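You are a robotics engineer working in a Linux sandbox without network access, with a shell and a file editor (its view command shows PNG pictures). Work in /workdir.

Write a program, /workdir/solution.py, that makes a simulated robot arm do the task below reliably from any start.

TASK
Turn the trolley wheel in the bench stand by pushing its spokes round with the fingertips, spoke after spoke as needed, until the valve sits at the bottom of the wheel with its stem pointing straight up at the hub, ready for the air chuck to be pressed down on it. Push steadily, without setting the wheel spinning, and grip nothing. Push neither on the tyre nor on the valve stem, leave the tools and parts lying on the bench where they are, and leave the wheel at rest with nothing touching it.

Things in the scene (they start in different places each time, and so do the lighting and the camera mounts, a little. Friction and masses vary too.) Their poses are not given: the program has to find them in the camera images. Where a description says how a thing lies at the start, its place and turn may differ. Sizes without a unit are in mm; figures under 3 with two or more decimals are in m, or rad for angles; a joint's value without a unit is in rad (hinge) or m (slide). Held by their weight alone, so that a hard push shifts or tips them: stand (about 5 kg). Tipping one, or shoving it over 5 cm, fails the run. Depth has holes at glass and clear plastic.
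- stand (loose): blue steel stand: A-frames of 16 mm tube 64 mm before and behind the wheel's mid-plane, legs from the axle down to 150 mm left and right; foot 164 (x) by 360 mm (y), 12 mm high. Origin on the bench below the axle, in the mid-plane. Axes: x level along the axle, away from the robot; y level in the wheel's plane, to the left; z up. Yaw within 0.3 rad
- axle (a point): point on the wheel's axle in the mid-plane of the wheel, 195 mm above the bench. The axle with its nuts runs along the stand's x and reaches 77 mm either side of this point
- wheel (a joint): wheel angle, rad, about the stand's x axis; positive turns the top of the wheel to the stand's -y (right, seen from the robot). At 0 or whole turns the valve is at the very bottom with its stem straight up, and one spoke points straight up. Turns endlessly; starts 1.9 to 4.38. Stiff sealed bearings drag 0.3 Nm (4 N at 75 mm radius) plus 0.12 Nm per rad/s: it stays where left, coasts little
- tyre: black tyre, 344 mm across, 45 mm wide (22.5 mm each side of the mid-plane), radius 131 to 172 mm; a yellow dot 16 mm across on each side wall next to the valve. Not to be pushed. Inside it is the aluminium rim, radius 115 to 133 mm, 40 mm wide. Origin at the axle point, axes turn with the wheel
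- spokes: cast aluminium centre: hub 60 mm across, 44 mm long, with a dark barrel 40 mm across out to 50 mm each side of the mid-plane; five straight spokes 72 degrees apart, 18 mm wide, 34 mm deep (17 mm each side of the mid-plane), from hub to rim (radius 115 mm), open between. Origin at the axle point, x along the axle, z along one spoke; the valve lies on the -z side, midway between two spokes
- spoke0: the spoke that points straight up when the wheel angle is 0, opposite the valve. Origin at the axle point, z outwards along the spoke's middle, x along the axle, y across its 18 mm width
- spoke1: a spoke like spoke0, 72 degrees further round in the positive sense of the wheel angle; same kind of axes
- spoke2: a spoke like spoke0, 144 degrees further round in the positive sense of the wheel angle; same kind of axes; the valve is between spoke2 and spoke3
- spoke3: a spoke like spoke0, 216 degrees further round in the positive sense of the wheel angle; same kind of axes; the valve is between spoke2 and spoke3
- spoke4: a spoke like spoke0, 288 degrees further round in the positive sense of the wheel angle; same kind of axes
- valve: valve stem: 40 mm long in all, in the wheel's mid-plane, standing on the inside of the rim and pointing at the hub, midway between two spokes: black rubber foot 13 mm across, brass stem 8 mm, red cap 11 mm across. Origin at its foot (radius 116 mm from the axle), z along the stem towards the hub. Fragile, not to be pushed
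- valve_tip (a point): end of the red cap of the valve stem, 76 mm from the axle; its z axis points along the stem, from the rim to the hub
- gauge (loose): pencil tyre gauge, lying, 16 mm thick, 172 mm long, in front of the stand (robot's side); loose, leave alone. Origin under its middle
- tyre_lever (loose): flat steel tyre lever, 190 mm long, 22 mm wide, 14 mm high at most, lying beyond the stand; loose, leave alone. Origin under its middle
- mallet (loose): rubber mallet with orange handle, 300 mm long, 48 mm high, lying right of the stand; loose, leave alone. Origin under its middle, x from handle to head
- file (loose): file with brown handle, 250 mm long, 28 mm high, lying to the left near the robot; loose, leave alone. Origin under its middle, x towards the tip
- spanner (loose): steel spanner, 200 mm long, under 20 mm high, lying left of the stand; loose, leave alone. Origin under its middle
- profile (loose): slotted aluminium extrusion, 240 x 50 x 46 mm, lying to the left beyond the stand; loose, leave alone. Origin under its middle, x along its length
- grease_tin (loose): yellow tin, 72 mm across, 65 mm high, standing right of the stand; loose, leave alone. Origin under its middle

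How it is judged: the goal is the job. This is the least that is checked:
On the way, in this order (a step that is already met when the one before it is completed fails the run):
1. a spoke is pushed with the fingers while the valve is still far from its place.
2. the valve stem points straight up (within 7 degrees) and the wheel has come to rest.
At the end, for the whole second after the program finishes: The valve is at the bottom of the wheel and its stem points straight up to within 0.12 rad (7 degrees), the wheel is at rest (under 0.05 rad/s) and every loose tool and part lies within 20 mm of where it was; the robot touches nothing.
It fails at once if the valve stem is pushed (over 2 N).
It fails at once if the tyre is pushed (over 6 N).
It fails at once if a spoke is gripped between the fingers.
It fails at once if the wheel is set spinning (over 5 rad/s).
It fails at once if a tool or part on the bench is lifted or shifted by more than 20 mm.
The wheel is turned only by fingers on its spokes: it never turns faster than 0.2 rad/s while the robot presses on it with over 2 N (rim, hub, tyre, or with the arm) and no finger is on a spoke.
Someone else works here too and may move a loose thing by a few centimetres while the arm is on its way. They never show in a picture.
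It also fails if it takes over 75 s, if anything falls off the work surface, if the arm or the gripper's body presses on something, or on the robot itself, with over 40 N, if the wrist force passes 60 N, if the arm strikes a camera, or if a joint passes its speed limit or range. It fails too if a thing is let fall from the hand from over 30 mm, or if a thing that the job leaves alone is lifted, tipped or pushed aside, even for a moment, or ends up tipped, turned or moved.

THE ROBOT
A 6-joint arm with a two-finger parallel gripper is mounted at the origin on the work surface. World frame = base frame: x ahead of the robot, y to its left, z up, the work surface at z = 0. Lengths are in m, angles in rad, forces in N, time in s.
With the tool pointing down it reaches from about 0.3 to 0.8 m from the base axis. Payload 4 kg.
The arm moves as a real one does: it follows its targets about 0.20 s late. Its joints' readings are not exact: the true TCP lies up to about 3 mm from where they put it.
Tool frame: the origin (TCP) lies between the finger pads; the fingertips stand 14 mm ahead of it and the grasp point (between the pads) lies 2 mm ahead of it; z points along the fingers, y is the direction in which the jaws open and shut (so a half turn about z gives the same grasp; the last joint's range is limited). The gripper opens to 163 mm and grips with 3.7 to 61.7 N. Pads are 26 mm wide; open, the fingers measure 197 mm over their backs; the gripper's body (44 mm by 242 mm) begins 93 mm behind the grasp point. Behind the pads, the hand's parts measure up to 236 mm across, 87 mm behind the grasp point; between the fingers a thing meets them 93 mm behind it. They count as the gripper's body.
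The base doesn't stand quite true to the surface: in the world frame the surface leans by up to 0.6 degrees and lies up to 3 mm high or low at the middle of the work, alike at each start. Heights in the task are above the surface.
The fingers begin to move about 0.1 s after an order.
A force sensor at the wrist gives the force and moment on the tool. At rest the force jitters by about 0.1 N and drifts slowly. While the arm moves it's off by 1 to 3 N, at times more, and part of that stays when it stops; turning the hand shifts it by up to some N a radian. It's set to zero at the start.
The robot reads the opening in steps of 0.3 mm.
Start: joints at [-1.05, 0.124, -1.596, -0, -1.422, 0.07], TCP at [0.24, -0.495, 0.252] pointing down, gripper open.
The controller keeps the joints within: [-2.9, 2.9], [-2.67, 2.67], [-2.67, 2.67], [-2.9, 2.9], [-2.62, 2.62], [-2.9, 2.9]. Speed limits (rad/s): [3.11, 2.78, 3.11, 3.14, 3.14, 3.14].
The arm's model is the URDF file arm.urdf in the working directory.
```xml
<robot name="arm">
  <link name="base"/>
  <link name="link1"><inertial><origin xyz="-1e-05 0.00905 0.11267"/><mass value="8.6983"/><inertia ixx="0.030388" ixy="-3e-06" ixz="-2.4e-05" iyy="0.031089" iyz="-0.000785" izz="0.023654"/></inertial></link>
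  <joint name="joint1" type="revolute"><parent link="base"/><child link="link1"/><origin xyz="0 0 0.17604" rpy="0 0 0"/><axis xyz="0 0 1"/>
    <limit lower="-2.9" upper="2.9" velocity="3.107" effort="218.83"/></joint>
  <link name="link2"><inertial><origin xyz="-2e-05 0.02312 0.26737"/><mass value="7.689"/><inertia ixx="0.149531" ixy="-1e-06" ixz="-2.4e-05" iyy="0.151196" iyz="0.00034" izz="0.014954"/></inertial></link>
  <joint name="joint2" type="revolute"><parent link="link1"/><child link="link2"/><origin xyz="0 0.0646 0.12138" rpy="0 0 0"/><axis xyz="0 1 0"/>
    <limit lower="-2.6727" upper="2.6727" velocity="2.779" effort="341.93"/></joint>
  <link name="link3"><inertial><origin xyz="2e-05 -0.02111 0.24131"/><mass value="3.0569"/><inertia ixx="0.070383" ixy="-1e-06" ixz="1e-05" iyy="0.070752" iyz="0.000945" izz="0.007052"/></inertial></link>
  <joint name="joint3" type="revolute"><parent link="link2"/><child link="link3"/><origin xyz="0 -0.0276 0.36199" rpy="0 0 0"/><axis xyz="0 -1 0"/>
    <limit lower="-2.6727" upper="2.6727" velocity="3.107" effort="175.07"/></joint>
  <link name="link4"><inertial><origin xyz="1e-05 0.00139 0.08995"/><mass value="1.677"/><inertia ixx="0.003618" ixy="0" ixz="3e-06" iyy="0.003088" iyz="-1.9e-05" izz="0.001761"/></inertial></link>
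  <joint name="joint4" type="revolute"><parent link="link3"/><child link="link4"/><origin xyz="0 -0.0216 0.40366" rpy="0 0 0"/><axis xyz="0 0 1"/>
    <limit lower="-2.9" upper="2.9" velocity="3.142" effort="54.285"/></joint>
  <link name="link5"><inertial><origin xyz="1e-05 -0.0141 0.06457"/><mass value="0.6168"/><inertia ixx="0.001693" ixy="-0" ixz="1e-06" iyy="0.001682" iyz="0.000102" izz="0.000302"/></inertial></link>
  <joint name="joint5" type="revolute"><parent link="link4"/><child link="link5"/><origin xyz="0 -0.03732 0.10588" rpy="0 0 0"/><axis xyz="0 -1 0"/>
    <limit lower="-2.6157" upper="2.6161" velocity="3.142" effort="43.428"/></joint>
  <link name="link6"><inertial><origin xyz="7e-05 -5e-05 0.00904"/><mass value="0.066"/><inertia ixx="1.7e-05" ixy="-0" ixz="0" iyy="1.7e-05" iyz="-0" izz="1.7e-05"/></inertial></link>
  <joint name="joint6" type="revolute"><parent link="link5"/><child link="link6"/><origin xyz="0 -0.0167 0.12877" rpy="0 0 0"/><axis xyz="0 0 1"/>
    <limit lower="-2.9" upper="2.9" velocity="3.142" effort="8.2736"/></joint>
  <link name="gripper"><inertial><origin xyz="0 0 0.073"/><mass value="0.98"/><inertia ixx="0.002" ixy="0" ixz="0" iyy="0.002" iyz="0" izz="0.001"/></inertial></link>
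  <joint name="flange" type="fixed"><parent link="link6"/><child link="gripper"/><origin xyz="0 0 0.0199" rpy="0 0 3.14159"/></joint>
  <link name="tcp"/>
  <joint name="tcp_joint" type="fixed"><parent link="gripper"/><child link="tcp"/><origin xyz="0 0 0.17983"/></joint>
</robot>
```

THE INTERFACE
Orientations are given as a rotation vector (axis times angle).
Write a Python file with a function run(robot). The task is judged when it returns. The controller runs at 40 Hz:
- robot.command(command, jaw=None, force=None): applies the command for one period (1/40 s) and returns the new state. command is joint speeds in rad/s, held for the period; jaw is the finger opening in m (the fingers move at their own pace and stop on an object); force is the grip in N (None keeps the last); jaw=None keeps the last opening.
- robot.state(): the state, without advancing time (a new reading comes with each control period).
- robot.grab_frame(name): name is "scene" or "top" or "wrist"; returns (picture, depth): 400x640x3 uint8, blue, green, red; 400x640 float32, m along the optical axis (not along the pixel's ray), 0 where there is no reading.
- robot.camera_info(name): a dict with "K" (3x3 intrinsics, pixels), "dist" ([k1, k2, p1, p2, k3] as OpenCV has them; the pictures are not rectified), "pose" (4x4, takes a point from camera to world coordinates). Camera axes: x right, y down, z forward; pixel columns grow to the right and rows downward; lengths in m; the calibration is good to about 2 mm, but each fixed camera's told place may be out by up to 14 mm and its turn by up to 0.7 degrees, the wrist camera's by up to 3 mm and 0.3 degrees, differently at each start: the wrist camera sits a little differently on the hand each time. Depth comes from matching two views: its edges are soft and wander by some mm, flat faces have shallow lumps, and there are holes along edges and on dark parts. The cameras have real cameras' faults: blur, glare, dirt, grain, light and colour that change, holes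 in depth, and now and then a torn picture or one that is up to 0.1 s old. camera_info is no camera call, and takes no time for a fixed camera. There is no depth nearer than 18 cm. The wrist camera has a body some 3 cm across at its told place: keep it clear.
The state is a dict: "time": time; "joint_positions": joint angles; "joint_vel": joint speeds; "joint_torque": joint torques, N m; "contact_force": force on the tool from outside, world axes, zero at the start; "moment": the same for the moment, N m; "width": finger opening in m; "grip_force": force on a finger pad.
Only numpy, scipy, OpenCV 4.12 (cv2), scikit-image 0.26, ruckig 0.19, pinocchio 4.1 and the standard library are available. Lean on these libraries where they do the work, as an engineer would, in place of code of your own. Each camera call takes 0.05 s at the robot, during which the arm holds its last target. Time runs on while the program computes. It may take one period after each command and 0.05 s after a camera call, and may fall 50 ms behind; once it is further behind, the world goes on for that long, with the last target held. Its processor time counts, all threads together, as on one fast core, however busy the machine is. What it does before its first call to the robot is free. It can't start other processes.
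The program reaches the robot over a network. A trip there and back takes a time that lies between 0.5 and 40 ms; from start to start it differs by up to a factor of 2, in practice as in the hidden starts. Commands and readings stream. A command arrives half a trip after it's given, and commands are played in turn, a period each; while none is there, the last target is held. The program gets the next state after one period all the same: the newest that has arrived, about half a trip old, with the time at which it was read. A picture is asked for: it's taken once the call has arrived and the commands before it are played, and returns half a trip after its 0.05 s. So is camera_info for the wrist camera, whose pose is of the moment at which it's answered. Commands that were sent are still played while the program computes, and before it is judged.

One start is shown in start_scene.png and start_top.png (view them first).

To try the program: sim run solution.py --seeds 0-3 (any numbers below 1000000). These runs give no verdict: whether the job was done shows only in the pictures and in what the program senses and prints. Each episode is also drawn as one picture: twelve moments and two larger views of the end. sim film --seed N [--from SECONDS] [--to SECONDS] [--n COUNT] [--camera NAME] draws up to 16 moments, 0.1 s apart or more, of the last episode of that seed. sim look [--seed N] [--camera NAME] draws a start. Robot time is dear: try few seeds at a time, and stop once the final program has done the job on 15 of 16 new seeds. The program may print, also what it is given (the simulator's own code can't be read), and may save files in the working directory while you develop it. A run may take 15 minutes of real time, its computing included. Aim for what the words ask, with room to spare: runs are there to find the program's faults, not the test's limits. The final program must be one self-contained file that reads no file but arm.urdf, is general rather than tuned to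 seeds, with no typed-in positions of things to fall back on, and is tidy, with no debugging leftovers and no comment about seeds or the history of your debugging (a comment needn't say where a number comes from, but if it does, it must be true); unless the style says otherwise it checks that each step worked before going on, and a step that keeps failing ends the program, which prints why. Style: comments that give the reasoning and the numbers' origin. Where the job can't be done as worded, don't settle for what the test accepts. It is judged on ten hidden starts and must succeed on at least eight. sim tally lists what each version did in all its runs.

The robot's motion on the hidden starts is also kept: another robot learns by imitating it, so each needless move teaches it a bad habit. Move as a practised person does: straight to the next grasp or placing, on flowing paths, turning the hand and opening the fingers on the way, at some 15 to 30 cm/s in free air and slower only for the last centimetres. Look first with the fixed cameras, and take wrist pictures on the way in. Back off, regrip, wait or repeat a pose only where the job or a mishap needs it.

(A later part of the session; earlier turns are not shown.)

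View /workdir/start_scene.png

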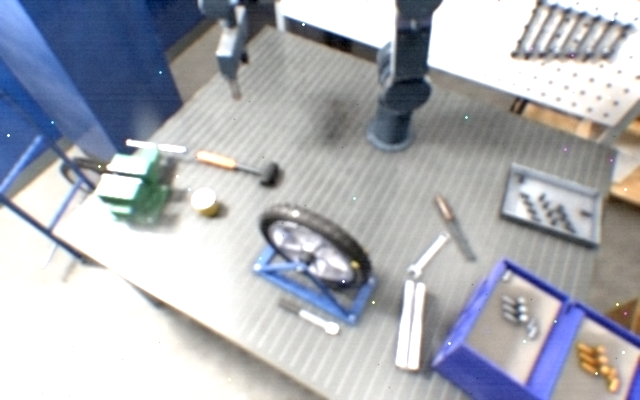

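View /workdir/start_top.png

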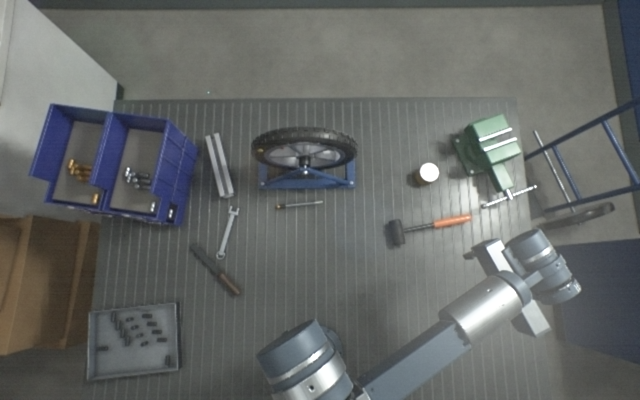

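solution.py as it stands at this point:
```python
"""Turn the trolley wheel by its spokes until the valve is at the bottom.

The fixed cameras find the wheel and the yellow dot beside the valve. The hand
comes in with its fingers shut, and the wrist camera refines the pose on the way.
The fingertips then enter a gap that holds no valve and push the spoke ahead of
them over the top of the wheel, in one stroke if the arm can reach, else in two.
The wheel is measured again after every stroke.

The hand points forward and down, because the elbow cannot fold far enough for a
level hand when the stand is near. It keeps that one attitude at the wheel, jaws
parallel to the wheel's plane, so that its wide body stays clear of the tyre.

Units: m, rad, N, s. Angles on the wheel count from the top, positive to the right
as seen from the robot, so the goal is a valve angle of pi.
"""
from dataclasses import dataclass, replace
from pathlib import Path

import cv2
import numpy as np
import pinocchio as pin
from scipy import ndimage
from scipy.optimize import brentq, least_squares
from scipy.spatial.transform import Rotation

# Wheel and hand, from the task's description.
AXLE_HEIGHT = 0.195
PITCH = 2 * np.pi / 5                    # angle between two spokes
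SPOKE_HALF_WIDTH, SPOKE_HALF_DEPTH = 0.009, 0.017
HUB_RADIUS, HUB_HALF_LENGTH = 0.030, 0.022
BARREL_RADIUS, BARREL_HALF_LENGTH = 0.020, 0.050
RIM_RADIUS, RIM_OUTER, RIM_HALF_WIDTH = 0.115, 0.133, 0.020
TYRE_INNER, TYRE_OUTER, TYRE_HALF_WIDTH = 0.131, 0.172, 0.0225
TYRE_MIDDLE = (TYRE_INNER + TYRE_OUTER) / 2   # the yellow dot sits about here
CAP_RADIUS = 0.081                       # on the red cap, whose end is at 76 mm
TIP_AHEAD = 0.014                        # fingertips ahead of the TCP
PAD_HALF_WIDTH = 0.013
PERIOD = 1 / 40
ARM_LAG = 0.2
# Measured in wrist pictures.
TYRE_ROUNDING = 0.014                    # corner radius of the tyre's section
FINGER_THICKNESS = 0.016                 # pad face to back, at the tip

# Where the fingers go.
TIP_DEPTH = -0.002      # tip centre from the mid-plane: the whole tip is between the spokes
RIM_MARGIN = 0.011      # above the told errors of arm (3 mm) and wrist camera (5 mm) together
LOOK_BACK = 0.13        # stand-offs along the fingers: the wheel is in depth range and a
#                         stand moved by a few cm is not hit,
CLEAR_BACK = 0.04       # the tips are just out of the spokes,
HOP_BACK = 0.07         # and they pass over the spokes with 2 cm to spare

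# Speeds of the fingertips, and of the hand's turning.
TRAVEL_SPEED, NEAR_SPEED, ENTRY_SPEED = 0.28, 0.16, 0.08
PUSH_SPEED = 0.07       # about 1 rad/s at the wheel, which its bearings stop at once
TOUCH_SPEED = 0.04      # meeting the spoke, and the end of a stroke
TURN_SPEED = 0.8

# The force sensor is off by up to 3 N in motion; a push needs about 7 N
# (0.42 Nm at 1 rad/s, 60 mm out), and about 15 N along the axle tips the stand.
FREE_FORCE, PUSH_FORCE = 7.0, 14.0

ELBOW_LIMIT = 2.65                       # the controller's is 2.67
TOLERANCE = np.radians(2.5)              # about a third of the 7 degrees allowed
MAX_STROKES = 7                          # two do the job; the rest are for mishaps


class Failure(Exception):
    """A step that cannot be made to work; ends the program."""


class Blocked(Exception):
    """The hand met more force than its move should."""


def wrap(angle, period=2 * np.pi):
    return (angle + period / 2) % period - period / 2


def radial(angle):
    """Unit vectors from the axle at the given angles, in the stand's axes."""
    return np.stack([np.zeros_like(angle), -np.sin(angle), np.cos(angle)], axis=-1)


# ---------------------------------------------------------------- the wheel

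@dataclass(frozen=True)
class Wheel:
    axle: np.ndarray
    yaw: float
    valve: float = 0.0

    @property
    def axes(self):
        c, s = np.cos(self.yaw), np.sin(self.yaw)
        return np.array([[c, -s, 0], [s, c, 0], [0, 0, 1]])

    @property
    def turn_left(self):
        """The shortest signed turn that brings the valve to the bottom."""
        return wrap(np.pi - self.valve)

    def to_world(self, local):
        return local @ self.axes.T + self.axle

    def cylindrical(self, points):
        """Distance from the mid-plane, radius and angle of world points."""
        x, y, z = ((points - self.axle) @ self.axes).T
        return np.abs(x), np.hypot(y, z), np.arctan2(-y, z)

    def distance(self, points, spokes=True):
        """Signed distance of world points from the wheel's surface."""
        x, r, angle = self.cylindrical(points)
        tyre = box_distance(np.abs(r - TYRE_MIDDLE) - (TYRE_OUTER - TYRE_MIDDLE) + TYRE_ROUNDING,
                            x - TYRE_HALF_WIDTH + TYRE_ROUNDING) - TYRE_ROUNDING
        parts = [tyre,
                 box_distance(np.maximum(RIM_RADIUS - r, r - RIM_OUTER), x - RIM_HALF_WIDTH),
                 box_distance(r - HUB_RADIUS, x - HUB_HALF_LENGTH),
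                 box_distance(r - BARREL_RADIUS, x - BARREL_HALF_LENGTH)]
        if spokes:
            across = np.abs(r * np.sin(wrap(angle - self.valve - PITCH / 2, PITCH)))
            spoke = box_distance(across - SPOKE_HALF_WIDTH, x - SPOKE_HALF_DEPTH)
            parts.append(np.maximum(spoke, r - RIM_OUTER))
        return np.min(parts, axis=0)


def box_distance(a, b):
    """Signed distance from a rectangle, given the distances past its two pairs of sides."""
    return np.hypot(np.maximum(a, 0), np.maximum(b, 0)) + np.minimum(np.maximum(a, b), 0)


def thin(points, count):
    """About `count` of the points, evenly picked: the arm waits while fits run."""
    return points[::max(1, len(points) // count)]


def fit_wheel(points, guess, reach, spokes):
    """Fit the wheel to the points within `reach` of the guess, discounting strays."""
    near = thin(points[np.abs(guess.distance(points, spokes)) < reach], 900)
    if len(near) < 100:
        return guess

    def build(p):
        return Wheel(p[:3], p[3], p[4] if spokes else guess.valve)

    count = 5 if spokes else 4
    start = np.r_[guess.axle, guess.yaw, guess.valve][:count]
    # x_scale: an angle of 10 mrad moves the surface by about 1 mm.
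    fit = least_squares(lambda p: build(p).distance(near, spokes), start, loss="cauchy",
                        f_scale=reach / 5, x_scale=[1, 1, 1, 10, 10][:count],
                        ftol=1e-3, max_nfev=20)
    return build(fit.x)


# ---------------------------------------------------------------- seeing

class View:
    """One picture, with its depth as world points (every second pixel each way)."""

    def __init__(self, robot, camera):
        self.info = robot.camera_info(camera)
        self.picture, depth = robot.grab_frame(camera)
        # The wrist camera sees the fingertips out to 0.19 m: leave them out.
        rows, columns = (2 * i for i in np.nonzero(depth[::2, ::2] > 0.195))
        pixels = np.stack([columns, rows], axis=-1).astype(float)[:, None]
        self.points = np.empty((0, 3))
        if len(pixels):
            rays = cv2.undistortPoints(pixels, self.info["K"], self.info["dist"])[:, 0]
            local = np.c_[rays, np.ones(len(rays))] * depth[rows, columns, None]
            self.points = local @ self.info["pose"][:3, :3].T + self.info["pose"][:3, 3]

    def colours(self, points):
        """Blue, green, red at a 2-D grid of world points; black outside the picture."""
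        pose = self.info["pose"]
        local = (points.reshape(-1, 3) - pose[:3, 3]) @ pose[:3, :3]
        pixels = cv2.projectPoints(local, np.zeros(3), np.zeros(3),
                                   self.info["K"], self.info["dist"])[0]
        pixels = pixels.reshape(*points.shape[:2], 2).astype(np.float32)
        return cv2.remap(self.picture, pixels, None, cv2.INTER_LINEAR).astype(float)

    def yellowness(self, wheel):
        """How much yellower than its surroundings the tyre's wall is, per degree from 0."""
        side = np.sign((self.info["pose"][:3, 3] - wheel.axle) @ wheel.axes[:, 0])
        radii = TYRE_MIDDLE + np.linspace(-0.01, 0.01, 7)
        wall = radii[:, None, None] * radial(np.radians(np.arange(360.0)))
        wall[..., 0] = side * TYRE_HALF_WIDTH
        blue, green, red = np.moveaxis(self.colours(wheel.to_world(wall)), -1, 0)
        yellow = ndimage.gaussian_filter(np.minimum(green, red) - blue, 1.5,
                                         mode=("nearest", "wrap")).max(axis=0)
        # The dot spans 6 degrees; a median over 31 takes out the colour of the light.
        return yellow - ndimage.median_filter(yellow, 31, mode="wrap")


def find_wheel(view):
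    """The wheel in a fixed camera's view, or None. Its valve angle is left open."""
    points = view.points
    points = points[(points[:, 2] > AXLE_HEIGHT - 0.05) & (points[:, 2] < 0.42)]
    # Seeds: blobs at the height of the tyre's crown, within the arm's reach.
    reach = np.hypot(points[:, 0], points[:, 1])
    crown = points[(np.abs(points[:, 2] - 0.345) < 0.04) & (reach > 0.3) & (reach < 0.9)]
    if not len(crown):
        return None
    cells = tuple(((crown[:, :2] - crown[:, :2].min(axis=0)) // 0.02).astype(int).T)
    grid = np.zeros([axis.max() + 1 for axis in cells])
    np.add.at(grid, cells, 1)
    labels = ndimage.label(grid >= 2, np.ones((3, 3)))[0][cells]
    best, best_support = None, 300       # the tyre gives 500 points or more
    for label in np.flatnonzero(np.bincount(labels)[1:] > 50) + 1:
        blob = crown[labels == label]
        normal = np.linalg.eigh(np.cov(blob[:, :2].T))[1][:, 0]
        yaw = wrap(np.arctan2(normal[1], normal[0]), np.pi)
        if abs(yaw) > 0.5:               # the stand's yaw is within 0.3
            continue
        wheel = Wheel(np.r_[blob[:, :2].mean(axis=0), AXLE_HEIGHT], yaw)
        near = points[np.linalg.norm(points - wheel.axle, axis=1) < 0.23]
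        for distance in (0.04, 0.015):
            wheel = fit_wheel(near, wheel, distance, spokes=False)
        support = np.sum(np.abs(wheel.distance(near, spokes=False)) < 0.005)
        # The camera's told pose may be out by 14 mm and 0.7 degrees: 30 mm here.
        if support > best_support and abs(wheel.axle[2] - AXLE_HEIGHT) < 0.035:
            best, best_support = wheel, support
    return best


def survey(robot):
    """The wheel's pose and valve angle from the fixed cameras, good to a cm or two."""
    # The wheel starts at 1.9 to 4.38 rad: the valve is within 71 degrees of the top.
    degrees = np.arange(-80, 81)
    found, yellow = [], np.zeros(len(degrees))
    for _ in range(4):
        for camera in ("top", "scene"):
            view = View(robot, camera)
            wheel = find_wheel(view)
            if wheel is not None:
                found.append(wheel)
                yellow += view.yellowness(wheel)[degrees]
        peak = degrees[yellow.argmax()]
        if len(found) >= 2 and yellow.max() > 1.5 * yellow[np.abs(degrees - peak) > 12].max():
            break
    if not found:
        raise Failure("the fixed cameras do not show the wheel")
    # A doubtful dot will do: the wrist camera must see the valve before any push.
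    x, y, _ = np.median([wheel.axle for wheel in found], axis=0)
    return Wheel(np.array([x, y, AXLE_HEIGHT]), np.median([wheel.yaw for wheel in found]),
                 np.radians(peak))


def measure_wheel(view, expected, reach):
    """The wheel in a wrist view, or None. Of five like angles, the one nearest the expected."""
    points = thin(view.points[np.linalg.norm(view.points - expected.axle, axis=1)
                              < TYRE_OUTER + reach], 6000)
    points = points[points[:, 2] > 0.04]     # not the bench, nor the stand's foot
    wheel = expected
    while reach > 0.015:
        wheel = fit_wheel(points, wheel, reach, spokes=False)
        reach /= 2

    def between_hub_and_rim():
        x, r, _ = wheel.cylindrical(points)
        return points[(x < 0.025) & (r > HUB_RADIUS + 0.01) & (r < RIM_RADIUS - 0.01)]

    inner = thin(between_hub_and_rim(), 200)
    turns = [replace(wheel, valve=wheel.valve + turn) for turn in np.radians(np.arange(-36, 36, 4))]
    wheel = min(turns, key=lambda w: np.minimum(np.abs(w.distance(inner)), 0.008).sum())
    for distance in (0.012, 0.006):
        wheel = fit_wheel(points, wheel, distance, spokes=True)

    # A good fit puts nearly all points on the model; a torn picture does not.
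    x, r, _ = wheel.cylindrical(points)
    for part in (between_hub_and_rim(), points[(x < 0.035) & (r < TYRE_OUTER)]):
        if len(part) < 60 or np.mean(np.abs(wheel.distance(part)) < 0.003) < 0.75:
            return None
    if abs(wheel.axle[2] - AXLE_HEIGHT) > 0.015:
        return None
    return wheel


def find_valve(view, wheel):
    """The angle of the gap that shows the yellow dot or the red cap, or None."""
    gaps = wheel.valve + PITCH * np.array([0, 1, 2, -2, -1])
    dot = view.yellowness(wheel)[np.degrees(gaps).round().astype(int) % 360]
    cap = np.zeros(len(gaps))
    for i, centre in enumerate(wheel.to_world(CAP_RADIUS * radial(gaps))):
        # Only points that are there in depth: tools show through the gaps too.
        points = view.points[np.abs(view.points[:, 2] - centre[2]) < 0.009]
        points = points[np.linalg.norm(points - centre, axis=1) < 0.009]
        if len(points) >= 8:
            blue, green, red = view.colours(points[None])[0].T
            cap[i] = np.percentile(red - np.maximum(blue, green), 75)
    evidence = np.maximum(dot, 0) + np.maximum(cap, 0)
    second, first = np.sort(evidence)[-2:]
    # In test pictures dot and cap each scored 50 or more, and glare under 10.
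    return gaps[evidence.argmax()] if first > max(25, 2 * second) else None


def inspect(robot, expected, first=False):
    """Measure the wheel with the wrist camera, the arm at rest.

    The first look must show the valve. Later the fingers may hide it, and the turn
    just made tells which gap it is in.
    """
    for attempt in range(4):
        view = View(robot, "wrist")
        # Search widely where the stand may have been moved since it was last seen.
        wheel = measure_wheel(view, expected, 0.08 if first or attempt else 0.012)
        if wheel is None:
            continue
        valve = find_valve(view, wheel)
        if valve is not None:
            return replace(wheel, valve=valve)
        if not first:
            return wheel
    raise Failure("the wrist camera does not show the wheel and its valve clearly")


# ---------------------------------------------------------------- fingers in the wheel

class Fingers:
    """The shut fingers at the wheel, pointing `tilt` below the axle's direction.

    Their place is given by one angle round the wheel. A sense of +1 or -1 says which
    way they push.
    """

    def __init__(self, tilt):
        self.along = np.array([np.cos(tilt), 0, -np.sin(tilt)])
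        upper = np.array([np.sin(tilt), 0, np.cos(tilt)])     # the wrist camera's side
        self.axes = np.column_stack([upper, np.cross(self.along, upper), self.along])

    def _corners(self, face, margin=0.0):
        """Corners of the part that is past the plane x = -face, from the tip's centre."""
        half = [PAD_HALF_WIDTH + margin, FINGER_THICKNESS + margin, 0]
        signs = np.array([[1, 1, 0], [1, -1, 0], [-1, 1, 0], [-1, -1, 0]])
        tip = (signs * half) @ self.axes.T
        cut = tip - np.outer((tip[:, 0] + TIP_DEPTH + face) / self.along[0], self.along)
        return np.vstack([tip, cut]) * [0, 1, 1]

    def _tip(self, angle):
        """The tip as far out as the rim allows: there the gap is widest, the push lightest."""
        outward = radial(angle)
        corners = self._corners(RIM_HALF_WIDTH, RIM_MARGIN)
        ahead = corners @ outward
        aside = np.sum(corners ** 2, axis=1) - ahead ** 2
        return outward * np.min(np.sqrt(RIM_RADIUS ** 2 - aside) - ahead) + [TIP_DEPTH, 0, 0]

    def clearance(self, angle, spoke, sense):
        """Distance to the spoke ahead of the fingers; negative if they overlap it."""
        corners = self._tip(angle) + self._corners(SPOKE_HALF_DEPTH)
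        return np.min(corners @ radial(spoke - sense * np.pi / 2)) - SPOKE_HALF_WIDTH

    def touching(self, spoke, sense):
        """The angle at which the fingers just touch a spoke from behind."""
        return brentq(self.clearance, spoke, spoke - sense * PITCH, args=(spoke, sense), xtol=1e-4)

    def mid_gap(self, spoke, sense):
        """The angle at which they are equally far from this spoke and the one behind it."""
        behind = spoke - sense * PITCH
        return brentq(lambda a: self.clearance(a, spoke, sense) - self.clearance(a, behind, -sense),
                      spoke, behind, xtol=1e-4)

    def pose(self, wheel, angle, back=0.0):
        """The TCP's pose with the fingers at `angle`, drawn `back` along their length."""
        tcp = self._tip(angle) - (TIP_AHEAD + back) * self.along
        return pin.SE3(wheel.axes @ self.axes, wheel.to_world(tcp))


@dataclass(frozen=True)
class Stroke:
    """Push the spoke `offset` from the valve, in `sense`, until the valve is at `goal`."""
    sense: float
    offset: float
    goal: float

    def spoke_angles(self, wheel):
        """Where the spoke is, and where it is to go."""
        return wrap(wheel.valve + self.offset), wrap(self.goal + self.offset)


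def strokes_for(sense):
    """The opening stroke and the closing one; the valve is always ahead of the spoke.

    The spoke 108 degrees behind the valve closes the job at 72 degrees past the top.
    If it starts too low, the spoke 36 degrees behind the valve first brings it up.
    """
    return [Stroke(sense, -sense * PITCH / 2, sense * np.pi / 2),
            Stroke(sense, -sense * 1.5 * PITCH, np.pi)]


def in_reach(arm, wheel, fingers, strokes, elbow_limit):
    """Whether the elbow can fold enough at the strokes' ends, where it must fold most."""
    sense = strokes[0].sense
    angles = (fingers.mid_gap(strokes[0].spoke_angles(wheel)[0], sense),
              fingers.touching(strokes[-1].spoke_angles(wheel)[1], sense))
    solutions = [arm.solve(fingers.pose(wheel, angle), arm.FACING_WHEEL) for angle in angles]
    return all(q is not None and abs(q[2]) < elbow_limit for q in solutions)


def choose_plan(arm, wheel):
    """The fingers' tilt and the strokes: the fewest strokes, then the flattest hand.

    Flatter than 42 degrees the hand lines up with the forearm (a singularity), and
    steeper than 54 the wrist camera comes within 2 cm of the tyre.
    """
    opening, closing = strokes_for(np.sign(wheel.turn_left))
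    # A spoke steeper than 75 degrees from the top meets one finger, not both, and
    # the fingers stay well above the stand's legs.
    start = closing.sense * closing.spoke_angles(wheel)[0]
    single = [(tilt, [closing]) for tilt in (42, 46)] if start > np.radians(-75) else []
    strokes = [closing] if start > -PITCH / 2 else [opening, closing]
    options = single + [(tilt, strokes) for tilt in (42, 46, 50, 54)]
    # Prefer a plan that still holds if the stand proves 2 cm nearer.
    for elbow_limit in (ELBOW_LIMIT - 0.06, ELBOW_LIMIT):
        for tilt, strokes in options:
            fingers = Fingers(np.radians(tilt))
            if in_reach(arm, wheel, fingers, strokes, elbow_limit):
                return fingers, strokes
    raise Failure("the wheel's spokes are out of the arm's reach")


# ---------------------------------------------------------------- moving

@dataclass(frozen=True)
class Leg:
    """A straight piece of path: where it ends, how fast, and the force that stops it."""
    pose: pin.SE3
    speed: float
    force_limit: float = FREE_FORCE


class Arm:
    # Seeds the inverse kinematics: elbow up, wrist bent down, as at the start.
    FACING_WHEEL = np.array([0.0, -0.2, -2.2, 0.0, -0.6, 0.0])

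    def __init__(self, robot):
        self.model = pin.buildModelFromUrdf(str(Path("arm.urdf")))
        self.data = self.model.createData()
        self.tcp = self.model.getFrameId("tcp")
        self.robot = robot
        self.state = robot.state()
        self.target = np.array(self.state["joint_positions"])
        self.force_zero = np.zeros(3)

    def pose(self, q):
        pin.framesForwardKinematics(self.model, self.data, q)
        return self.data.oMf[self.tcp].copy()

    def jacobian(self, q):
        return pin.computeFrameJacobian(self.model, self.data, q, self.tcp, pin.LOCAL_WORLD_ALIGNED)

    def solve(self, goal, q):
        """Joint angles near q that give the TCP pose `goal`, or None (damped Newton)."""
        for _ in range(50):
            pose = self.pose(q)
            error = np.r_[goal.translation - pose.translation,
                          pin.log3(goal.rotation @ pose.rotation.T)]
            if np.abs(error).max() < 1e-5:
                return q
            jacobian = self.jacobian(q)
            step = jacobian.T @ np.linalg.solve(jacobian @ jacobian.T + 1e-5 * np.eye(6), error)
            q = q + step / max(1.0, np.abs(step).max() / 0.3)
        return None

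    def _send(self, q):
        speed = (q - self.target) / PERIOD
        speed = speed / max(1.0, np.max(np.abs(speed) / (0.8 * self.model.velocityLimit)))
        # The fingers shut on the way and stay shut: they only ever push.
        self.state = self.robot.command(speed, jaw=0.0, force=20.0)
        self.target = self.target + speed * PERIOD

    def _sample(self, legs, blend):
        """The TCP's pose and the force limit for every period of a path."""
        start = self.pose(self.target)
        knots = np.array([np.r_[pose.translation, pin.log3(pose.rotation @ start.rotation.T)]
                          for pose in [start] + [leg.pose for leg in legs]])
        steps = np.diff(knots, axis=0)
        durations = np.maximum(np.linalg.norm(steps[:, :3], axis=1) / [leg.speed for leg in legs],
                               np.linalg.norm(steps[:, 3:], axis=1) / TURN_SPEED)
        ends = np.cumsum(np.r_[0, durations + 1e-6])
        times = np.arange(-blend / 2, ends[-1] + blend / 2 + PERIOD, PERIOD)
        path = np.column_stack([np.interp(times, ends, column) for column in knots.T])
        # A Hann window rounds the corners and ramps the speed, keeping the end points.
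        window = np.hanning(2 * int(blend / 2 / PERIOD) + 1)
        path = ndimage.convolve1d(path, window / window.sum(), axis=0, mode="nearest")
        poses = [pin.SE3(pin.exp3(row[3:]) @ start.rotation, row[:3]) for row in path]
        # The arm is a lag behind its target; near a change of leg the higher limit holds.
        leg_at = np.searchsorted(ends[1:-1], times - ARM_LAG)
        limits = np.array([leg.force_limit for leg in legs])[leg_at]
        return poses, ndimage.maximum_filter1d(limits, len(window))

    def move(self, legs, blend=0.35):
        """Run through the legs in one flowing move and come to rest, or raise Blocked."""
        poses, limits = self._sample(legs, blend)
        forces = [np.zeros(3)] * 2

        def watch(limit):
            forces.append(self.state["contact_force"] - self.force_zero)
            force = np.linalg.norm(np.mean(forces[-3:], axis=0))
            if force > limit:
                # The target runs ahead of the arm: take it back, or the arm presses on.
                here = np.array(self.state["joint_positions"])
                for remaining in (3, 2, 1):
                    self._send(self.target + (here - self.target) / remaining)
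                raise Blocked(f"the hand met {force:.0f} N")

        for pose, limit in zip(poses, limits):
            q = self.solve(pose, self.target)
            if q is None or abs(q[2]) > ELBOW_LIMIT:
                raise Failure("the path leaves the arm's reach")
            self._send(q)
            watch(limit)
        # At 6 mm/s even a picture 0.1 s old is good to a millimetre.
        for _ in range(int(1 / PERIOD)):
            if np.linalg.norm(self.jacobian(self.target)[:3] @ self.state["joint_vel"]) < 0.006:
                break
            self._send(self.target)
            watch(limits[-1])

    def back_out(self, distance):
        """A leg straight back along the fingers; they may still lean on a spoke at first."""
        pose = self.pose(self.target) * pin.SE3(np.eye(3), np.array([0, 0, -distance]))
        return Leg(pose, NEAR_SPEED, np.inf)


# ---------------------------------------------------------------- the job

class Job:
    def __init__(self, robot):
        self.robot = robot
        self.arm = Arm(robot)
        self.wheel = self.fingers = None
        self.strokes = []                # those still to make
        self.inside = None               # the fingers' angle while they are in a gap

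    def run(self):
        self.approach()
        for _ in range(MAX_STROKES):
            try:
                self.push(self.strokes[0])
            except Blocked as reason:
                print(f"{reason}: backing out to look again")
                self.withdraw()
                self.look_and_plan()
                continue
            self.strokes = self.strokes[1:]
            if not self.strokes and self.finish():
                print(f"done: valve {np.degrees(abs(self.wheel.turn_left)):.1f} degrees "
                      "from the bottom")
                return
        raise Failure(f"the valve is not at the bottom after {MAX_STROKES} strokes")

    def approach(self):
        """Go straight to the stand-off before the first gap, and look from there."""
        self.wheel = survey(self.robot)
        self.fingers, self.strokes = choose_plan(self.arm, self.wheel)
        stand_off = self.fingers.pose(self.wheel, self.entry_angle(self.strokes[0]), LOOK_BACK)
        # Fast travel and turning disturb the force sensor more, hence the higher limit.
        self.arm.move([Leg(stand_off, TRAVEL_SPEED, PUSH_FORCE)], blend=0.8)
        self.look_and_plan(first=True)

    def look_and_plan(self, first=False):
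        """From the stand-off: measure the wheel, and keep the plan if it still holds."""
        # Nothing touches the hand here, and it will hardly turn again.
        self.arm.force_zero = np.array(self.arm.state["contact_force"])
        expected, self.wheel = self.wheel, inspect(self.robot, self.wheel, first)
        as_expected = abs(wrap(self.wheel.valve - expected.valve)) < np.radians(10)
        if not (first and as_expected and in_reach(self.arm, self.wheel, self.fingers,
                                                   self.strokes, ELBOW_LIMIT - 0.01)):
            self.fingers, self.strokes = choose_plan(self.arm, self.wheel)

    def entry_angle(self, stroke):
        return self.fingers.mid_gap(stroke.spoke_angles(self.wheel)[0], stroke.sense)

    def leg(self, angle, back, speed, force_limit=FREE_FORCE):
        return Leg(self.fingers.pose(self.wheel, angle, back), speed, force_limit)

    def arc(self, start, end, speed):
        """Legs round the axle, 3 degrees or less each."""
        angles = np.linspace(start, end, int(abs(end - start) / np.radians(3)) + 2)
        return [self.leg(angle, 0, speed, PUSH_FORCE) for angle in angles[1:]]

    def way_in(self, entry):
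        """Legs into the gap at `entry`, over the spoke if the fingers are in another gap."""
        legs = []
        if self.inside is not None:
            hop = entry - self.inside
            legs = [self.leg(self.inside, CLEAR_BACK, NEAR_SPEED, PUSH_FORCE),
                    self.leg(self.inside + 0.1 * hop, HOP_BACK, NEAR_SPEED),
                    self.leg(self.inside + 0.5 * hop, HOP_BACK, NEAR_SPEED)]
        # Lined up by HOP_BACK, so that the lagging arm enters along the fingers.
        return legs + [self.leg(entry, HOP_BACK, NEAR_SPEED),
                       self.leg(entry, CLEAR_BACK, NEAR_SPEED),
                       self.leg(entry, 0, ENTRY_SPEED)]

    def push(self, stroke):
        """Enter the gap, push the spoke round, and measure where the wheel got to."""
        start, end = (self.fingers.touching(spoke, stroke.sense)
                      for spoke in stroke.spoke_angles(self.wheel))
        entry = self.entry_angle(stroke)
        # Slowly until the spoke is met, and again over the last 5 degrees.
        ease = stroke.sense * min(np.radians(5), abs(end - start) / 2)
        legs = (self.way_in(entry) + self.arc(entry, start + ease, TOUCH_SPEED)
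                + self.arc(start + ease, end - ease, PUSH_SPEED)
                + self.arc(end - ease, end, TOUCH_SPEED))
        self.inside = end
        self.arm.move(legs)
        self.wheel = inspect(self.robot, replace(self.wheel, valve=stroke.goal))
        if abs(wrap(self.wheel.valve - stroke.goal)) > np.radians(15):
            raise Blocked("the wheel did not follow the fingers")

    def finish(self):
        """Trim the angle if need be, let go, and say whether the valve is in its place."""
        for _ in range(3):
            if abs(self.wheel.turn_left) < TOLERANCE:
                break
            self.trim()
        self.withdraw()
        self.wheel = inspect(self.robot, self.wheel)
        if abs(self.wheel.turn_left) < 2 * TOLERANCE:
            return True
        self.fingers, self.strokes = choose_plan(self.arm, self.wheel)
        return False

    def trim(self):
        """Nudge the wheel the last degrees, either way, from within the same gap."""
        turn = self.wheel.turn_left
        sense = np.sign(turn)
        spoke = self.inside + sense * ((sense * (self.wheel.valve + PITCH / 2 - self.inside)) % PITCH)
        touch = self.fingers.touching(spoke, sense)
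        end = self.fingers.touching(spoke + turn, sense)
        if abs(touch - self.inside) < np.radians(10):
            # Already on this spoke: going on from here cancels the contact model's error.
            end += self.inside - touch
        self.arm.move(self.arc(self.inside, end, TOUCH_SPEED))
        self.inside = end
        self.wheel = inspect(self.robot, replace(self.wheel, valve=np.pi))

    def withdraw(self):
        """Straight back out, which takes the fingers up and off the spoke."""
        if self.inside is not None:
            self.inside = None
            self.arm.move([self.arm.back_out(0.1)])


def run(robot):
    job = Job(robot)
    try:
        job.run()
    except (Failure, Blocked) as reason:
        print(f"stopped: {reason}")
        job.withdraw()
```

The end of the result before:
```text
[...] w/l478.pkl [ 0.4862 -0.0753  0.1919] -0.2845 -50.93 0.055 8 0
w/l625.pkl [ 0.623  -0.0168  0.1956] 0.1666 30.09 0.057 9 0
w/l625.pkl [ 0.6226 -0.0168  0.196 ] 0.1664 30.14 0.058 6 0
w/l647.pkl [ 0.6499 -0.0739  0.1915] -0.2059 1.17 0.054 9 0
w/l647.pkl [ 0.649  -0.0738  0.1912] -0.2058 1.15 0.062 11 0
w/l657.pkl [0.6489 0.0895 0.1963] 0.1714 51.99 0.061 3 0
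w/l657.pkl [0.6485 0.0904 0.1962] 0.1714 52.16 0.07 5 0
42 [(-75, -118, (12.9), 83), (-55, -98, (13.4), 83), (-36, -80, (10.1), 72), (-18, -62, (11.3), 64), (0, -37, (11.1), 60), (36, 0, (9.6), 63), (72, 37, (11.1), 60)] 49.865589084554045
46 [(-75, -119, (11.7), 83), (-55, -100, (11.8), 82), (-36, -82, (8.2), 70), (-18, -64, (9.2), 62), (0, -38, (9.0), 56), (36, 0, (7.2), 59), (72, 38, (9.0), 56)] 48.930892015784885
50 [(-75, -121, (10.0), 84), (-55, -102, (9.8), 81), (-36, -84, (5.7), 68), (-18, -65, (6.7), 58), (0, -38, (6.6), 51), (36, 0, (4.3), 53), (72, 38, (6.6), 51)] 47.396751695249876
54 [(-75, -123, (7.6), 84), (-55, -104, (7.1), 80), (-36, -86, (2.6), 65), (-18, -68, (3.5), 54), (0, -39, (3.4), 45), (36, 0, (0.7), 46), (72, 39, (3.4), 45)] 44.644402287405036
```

```bash
cd /workdir; python - <<'E'
s=open('solution.py').read()
a=s.index('def measure_wheel'); b=s.index('    def between_hub_and_rim')
s=s[:a]+'''def search_stand(points, expected):
    """The best of a grid of shifts on the bench, in case the stand has been moved."""
    steps = np.linspace(-0.075, 0.075, 11)
    shifts = np.array([(x, y, 0) for x in steps for y in steps])
    shifted = (thin(points, 200) - shifts[:, None]).reshape(-1, 3)
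    misses = np.minimum(np.abs(expected.distance(shifted, spokes=False)), 0.015)
    best = shifts[misses.reshape(len(shifts), -1).sum(axis=1).argmin()]
    return fit_wheel(points, replace(expected, axle=expected.axle + best), 0.025, spokes=False)


def measure_wheel(view, expected, search):
    """The wheel in a wrist view, or None. Of five like angles, the one nearest the expected."""
    points = view.points[view.points[:, 2] > 0.07]     # above the bench and its tools
    points = thin(points[np.linalg.norm(points - expected.axle, axis=1) < 0.25], 6000)
    if len(points) < 500:
        return None
    wheel = search_stand(points, expected) if search else expected

'''+s[b:]
s=s.replace("0.08 if first or attempt else 0.012)","search=first or attempt > 0)").replace("        # Search widely where the stand may have been moved since it was last seen.\n","")
s=s.replace("RIM_MARGIN = 0.011      # above the told errors of arm (3 mm) and wrist camera (5 mm) together","RIM_MARGIN = 0.009      # above the told errors of arm (3 mm) and wrist camera (5 mm) together")
s=s.replace("best_support = None, 300       # the tyre gives 500 points or more","best_support = None, 250       # the wheel gave over 400 in test pictures")
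open('solution.py','w').write(s)
E
sed -i 's/,.08)/,True)/' off.py; python off.py | sed 's/np.float64//g' | tail -12
cat > dyn.py <<'E'
# Offline: kinematic arm with a 0.2 s lag, true clearances of the hand model.
import numpy as np, solution as S, itertools, pinocchio as pin, time
from dataclasses import replace
np.set_printoptions(precision=3,suppress=True,linewidth=160)
def grid(xs,ys,zs): return np.array(list(itertools.product(xs,ys,zs)))
FING=grid([-.013,0,.013],[-.016,0,.016],np.arange(.014,-.086,-.004))
BODY=grid([-.022,.022],np.linspace(-.121,.121,15),[-.085,-.11,-.15])
CAM=np.array([[.0707,-.0084,-.1606]])
class R:
    def __init__(s): s.t=np.array([-1.05,.124,-1.596,0,-1.422,.07]); s.a=s.t.copy(); s.q=s.t.copy(); s.v=0*s.q; s.log=[]
    def state(s): return dict(joint_positions=s.q.copy(),joint_vel=s.v,contact_force=np.zeros(3))
    def command(s,v,jaw=None,force=None):
        s.t=s.t+v/40; s.a+=(s.t-s.a)*.2; s.v=(s.a-s.q)*.2*40; s.q=s.q+s.v/40; s.log.append(s.q.copy()); return s.state()
if __name__=='__main__':
 rng=np.random.default_rng(0)
 for X in(.44,.47,.5,.55,.62,.73):
  rows=[];ch=[]
  for k in range(14):
    w=S.Wheel(np.array([X,rng.uniform(-.16,.16),.195]),rng.uniform(-.3,.3),rng.uniform(-1.24,1.24))
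    r=R(); S.survey=lambda robot:w; marks=[]
    def insp(robot,e,first=False): marks.append((len(r.log),e)); return e
    S.inspect=insp; S.print=lambda *a:None
    j=S.Job(r)
    try: j.run()
    except S.Failure as e: print('FAIL',w,e); continue
    Q=np.array(r.log); T=[j.arm.pose(q) for q in Q]
    P=lambda t,p:p@t.rotation.T+t.translation
    rim=min(w.distance(P(t,FING),False).min() for t in T); body=min(w.distance(P(t,BODY),False).min() for t in T); cam=min(w.distance(P(t,CAM),False).min() for t in T)-.02
    sp=[]
    for (i,e),(i2,_) in zip(marks[:-2],marks[1:-1]):
        d=np.array([e.distance(P(t,FING)).min() for t in T[i:i2]]); x=np.array([((P(t,np.array([0,0,.014]))-w.axle)@w.axes)[0] for t in T[i:i2]])
        top=x.argmin(); out=np.flatnonzero(x<-.012)[0]; end=top+np.flatnonzero(x[top:]>-.006)[0]
        sp.append(d[out:end].min())
    rows.append([rim*1e3,body*1e3,cam*1e3,min(sp)*1e3,-abs(Q[:,2]).max(),abs(Q[:,4]).min(),-abs(np.diff(Q,axis=0)).max()*40,-len(Q)/40])
    ch.append((round(np.degrees(np.arcsin(-j.fingers.along[2]))),len(marks)-2))
  print(X,np.min(rows,0),sorted(ch))
E
python dyn.py
```

```text
w/l478.pkl [ 0.4865 -0.0759  0.192 ] -0.2834 -50.94 0.114 9 0
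w/l478.pkl [ 0.4862 -0.0752  0.1919] -0.2837 -50.87 0.063 11 0
w/l625.pkl [ 0.6231 -0.0169  0.1957] 0.1675 30.05 0.059 15 0
w/l625.pkl [ 0.6226 -0.0168  0.196 ] 0.1664 30.15 0.051 10 0
w/l647.pkl [ 0.6499 -0.0739  0.1914] -0.2056 1.13 0.049 14 0
w/l647.pkl [ 0.649  -0.0738  0.1912] -0.2058 1.14 0.051 12 0
w/l657.pkl [0.6489 0.0895 0.1965] 0.1713 51.95 0.064 6 0
w/l657.pkl [0.6485 0.0903 0.1962] 0.1714 52.12 0.054 13 0
42 [(-75, -117, (14.4), 85), (-55, -98, (15.1), 86), (-36, -80, (12.0), 75), (-18, -62, (13.2), 68), (0, -37, (13.0), 63), (36, 0, (11.4), 66), (72, 37, (13.0), 63)] 51.166664537129094
46 [(-75, -119, (13.1), 86), (-55, -99, (13.6), 85), (-36, -81, (10.1), 73), (-18, -63, (11.3), 65), (0, -37, (11.1), 59), (36, 0, (9.2), 62), (72, 37, (11.1), 59)] 50.468114835099094
50 [(-75, -120, (11.6), 86), (-55, -101, (11.6), 85), (-36, -83, (7.8), 71), (-18, -65, (8.9), 62), (0, -38, (8.7), 55), (36, 0, (6.4), 57), (72, 38, (8.7), 55)] 49.32582667408243
54 [(-75, -122, (9.6), 87), (-55, -103, (9.2), 84), (-36, -86, (4.9), 68), (-18, -67, (5.8), 57), (0, -39, (5.8), 49), (36, 0, (3.0), 50), (72, 39, (5.8), 49)] 47.316124992925666
FAIL Wheel(axle=array([ 0.44 , -0.005,  0.195]), yaw=0.23369270060940012, valve=1.0764279195714994) the path leaves the arm's reach
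0.44 [  3.356  19.764  33.312   1.874  -2.61    0.74   -1.602 -12.225] [(46, 1), (46, 2), (46, 2), (46, 2), (50, 2), (50, 2), (50, 2), (50, 2), (50, 2), (50, 2), (50, 2), (50, 2), (54, 2)]
FAIL Wheel(axle=array([0.47 , 0.095, 0.195]), yaw=-0.16161467460375153, valve=-1.110987173360264) the path leaves the arm's reach
FAIL Wheel(axle=array([ 0.47 , -0.024,  0.195]), yaw=0.07212807120922671, valve=1.227839332983604) the path leaves the arm's reach
0.47 [  8.446  26.112  32.282   5.184  -2.596   0.671  -1.485 -12.7  ] [(42, 1), (42, 2), (42, 2), (46, 1), (46, 1), (46, 1), (46, 2), (46, 2), (46, 2), (46, 2), (46, 2), (50, 2)]
0.5 [ 10.773  32.255  42.278   7.366  -2.625   0.441  -1.435 -12.675] [(42, 1), (42, 1), (42, 1), (42, 1), (42, 1), (42, 1), (42, 2), (42, 2), (42, 2), (42, 2), (42, 2), (46, 1), (46, 1), (46, 1)]
0.55 [ 10.885  38.116  44.296   8.855  -2.617   0.371  -1.209 -13.3  ] [(42, 1), (42, 1), (42, 1), (42, 1), (42, 1), (42, 1), (42, 1), (42, 1), (42, 2), (42, 2), (42, 2), (42, 2), (42, 2), (42, 2)]
0.62 [ 10.955  34.869  43.25    8.641  -2.495   0.202  -0.948 -13.1  ] [(42, 1), (42, 1), (42, 1), (42, 1), (42, 1), (42, 1), (42, 1), (42, 1), (42, 1), (42, 2), (42, 2), (42, 2), (42, 2), (42, 2)]
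0.73 [ 11.108  38.126  43.742   8.636  -2.257   0.198  -0.821 -12.825] [(42, 1), (42, 1), (42, 1), (42, 1), (42, 1), (42, 1), (42, 1), (42, 1), (42, 1), (42, 1), (42, 2), (42, 2), (42, 2), (42, 2)]
```

```bash
cd /workdir; python - <<'E'
s=open('solution.py').read()
a=s.index('def in_reach'); b=s.index('def choose_plan')
s=s[:a]+'''def in_reach(arm, wheel, fingers, strokes, elbow_limit):
    """Whether the elbow can fold enough all along the arc that the strokes cover."""
    sense = strokes[0].sense
    first = fingers.mid_gap(strokes[0].spoke_angles(wheel)[0], sense)
    last = fingers.touching(strokes[-1].spoke_angles(wheel)[1], sense)
    q = arm.FACING_WHEEL
    for angle in np.linspace(first, last, 9):
        q = arm.solve(fingers.pose(wheel, angle), q)
        if q is None or abs(q[2]) > elbow_limit:
            return False
    return True


'''+s[b:]
s=s.replace('''    return fit_wheel(points, replace(expected, axle=expected.axle + best), 0.025, spokes=False)
''','''    wheel = replace(expected, axle=expected.axle + best)
    for reach in (0.025, 0.015, 0.008):
        wheel = fit_wheel(points, wheel, reach, spokes=False)
    return wheel
''')
open('solution.py','w').write(s)
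E
python off.py | sed 's/np.float64//g' | tail -12 | head -8; python dyn.py
```

```text
w/l478.pkl [ 0.4865 -0.0759  0.192 ] -0.2834 -50.94 0.128 9 0
w/l478.pkl [ 0.4862 -0.0752  0.1919] -0.2837 -50.87 0.057 12 0
w/l625.pkl [ 0.6231 -0.0169  0.1957] 0.1676 30.05 0.063 15 0
w/l625.pkl [ 0.6226 -0.0168  0.196 ] 0.1663 30.15 0.063 9 0
w/l647.pkl [ 0.6499 -0.0739  0.1914] -0.2056 1.13 0.063 14 0
w/l647.pkl [ 0.649  -0.0738  0.1912] -0.2058 1.14 0.065 12 0
w/l657.pkl [0.6489 0.0895 0.1964] 0.1719 51.97 0.073 6 0
w/l657.pkl [0.6485 0.0903 0.1962] 0.1714 52.19 0.058 13 0
FAIL Wheel(axle=array([ 0.44 , -0.005,  0.195]), yaw=0.23369270060940012, valve=1.0764279195714994) the path leaves the arm's reach
0.44 [  3.356  19.764  33.312   1.874  -2.61    0.74   -1.602 -12.225] [(46, 1), (46, 2), (46, 2), (46, 2), (50, 2), (50, 2), (50, 2), (50, 2), (50, 2), (50, 2), (50, 2), (50, 2), (54, 2)]
FAIL Wheel(axle=array([0.47 , 0.095, 0.195]), yaw=-0.16161467460375153, valve=-1.110987173360264) the path leaves the arm's reach
FAIL Wheel(axle=array([ 0.47 , -0.024,  0.195]), yaw=0.07212807120922671, valve=1.227839332983604) the path leaves the arm's reach
0.47 [  8.446  26.112  32.282   5.184  -2.596   0.671  -1.485 -12.7  ] [(42, 1), (42, 2), (42, 2), (46, 1), (46, 1), (46, 1), (46, 2), (46, 2), (46, 2), (46, 2), (46, 2), (50, 2)]
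0.5 [ 10.773  32.255  42.278   7.366  -2.625   0.441  -1.435 -12.675] [(42, 1), (42, 1), (42, 1), (42, 1), (42, 1), (42, 1), (42, 2), (42, 2), (42, 2), (42, 2), (42, 2), (46, 1), (46, 1), (46, 1)]
0.55 [ 10.885  38.116  44.296   8.855  -2.617   0.371  -1.209 -13.3  ] [(42, 1), (42, 1), (42, 1), (42, 1), (42, 1), (42, 1), (42, 1), (42, 1), (42, 2), (42, 2), (42, 2), (42, 2), (42, 2), (42, 2)]
0.62 [ 10.955  34.869  43.25    8.641  -2.495   0.202  -0.948 -13.1  ] [(42, 1), (42, 1), (42, 1), (42, 1), (42, 1), (42, 1), (42, 1), (42, 1), (42, 1), (42, 2), (42, 2), (42, 2), (42, 2), (42, 2)]
0.73 [ 11.108  38.126  43.742   8.636  -2.257   0.198  -0.821 -12.825] [(42, 1), (42, 1), (42, 1), (42, 1), (42, 1), (42, 1), (42, 1), (42, 1), (42, 1), (42, 1), (42, 2), (42, 2), (42, 2), (42, 2)]
```

```bash
cd /workdir; cat > t2.py <<'E'
from dyn import *
import pickle
w=S.Wheel(np.array([0.47 , -0.024,  0.195]),0.072,1.2278)
r=R(); S.survey=lambda robot:w; insp=S.inspect; S.inspect=lambda r,e,first=False:(print('look',len(r.log)),e)[1]
j=S.Job(r)
try: j.run()
except S.Failure: print(len(r.log),j.arm.pose(r.t).translation,r.t,j.fingers.along)
class R2:
    def __init__(s,o): s.o=o
    def grab_frame(s,n): return s.o[n][0]
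    def camera_info(s,n): return s.o[n][1]
o=pickle.load(open('w/l657.pkl','rb'));fr,info,st=o['shots'][0]
r=R2({'wrist':(fr,info)}); w=insp(r,S.Wheel(o['x'][:3],o['x'][3],o['v']),True); v=S.View(r,'wrist')
for a in np.arange(16)*np.pi/8:
    e=S.Wheel(w.axle+.06*np.array([np.cos(a),np.sin(a),0]),w.yaw+.1*(-1)**round(a*8/np.pi),w.valve)
    p=v.points[v.points[:,2]>.07]; p=S.thin(p[np.linalg.norm(p-e.axle,axis=1)<.25],6000); x=S.search_stand(p,e)
    print(x.axle-w.axle,x.yaw-w.yaw,S.measure_wheel(v,e,True) is not None)
E
python t2.py
```

```text
look 117
look 214
260 [0.402 0.02  0.29 ] [ 0.257 -1.262 -2.647 -0.171 -0.934  0.227] [ 0.743  0.    -0.669]
[-0.023  0.015  0.004] 0.1640684366064999 False
[-0.02  -0.002  0.001] -0.1647863719685341 False
[-0.023  0.014  0.005] 0.16492564659165299 False
[0. 0. 0.] 0.0001527676799676081 True
[-0.023  0.014  0.004] 0.1638912578484566 False
[0. 0. 0.] -2.6372691422082983e-06 True
[0. 0. 0.] -0.0003228088387562944 True
[ 0.     0.001 -0.   ] -5.344123757214381e-05 True
[-0.023  0.013  0.004] 0.1641288271781262 False
[0. 0. 0.] -0.0006320969888585493 True
[0. 0. 0.] 0.0002734709974356042 True
[0. 0. 0.] 0.0002908003479523691 True
[-0.023  0.014  0.004] 0.16708966953805948 False
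[0. 0. 0.] 1.9369969781635188e-05 True
[-0.023  0.014  0.004] 0.16495229432298453 False
[-0.02  -0.003  0.001] -0.1633830959467297 False
```

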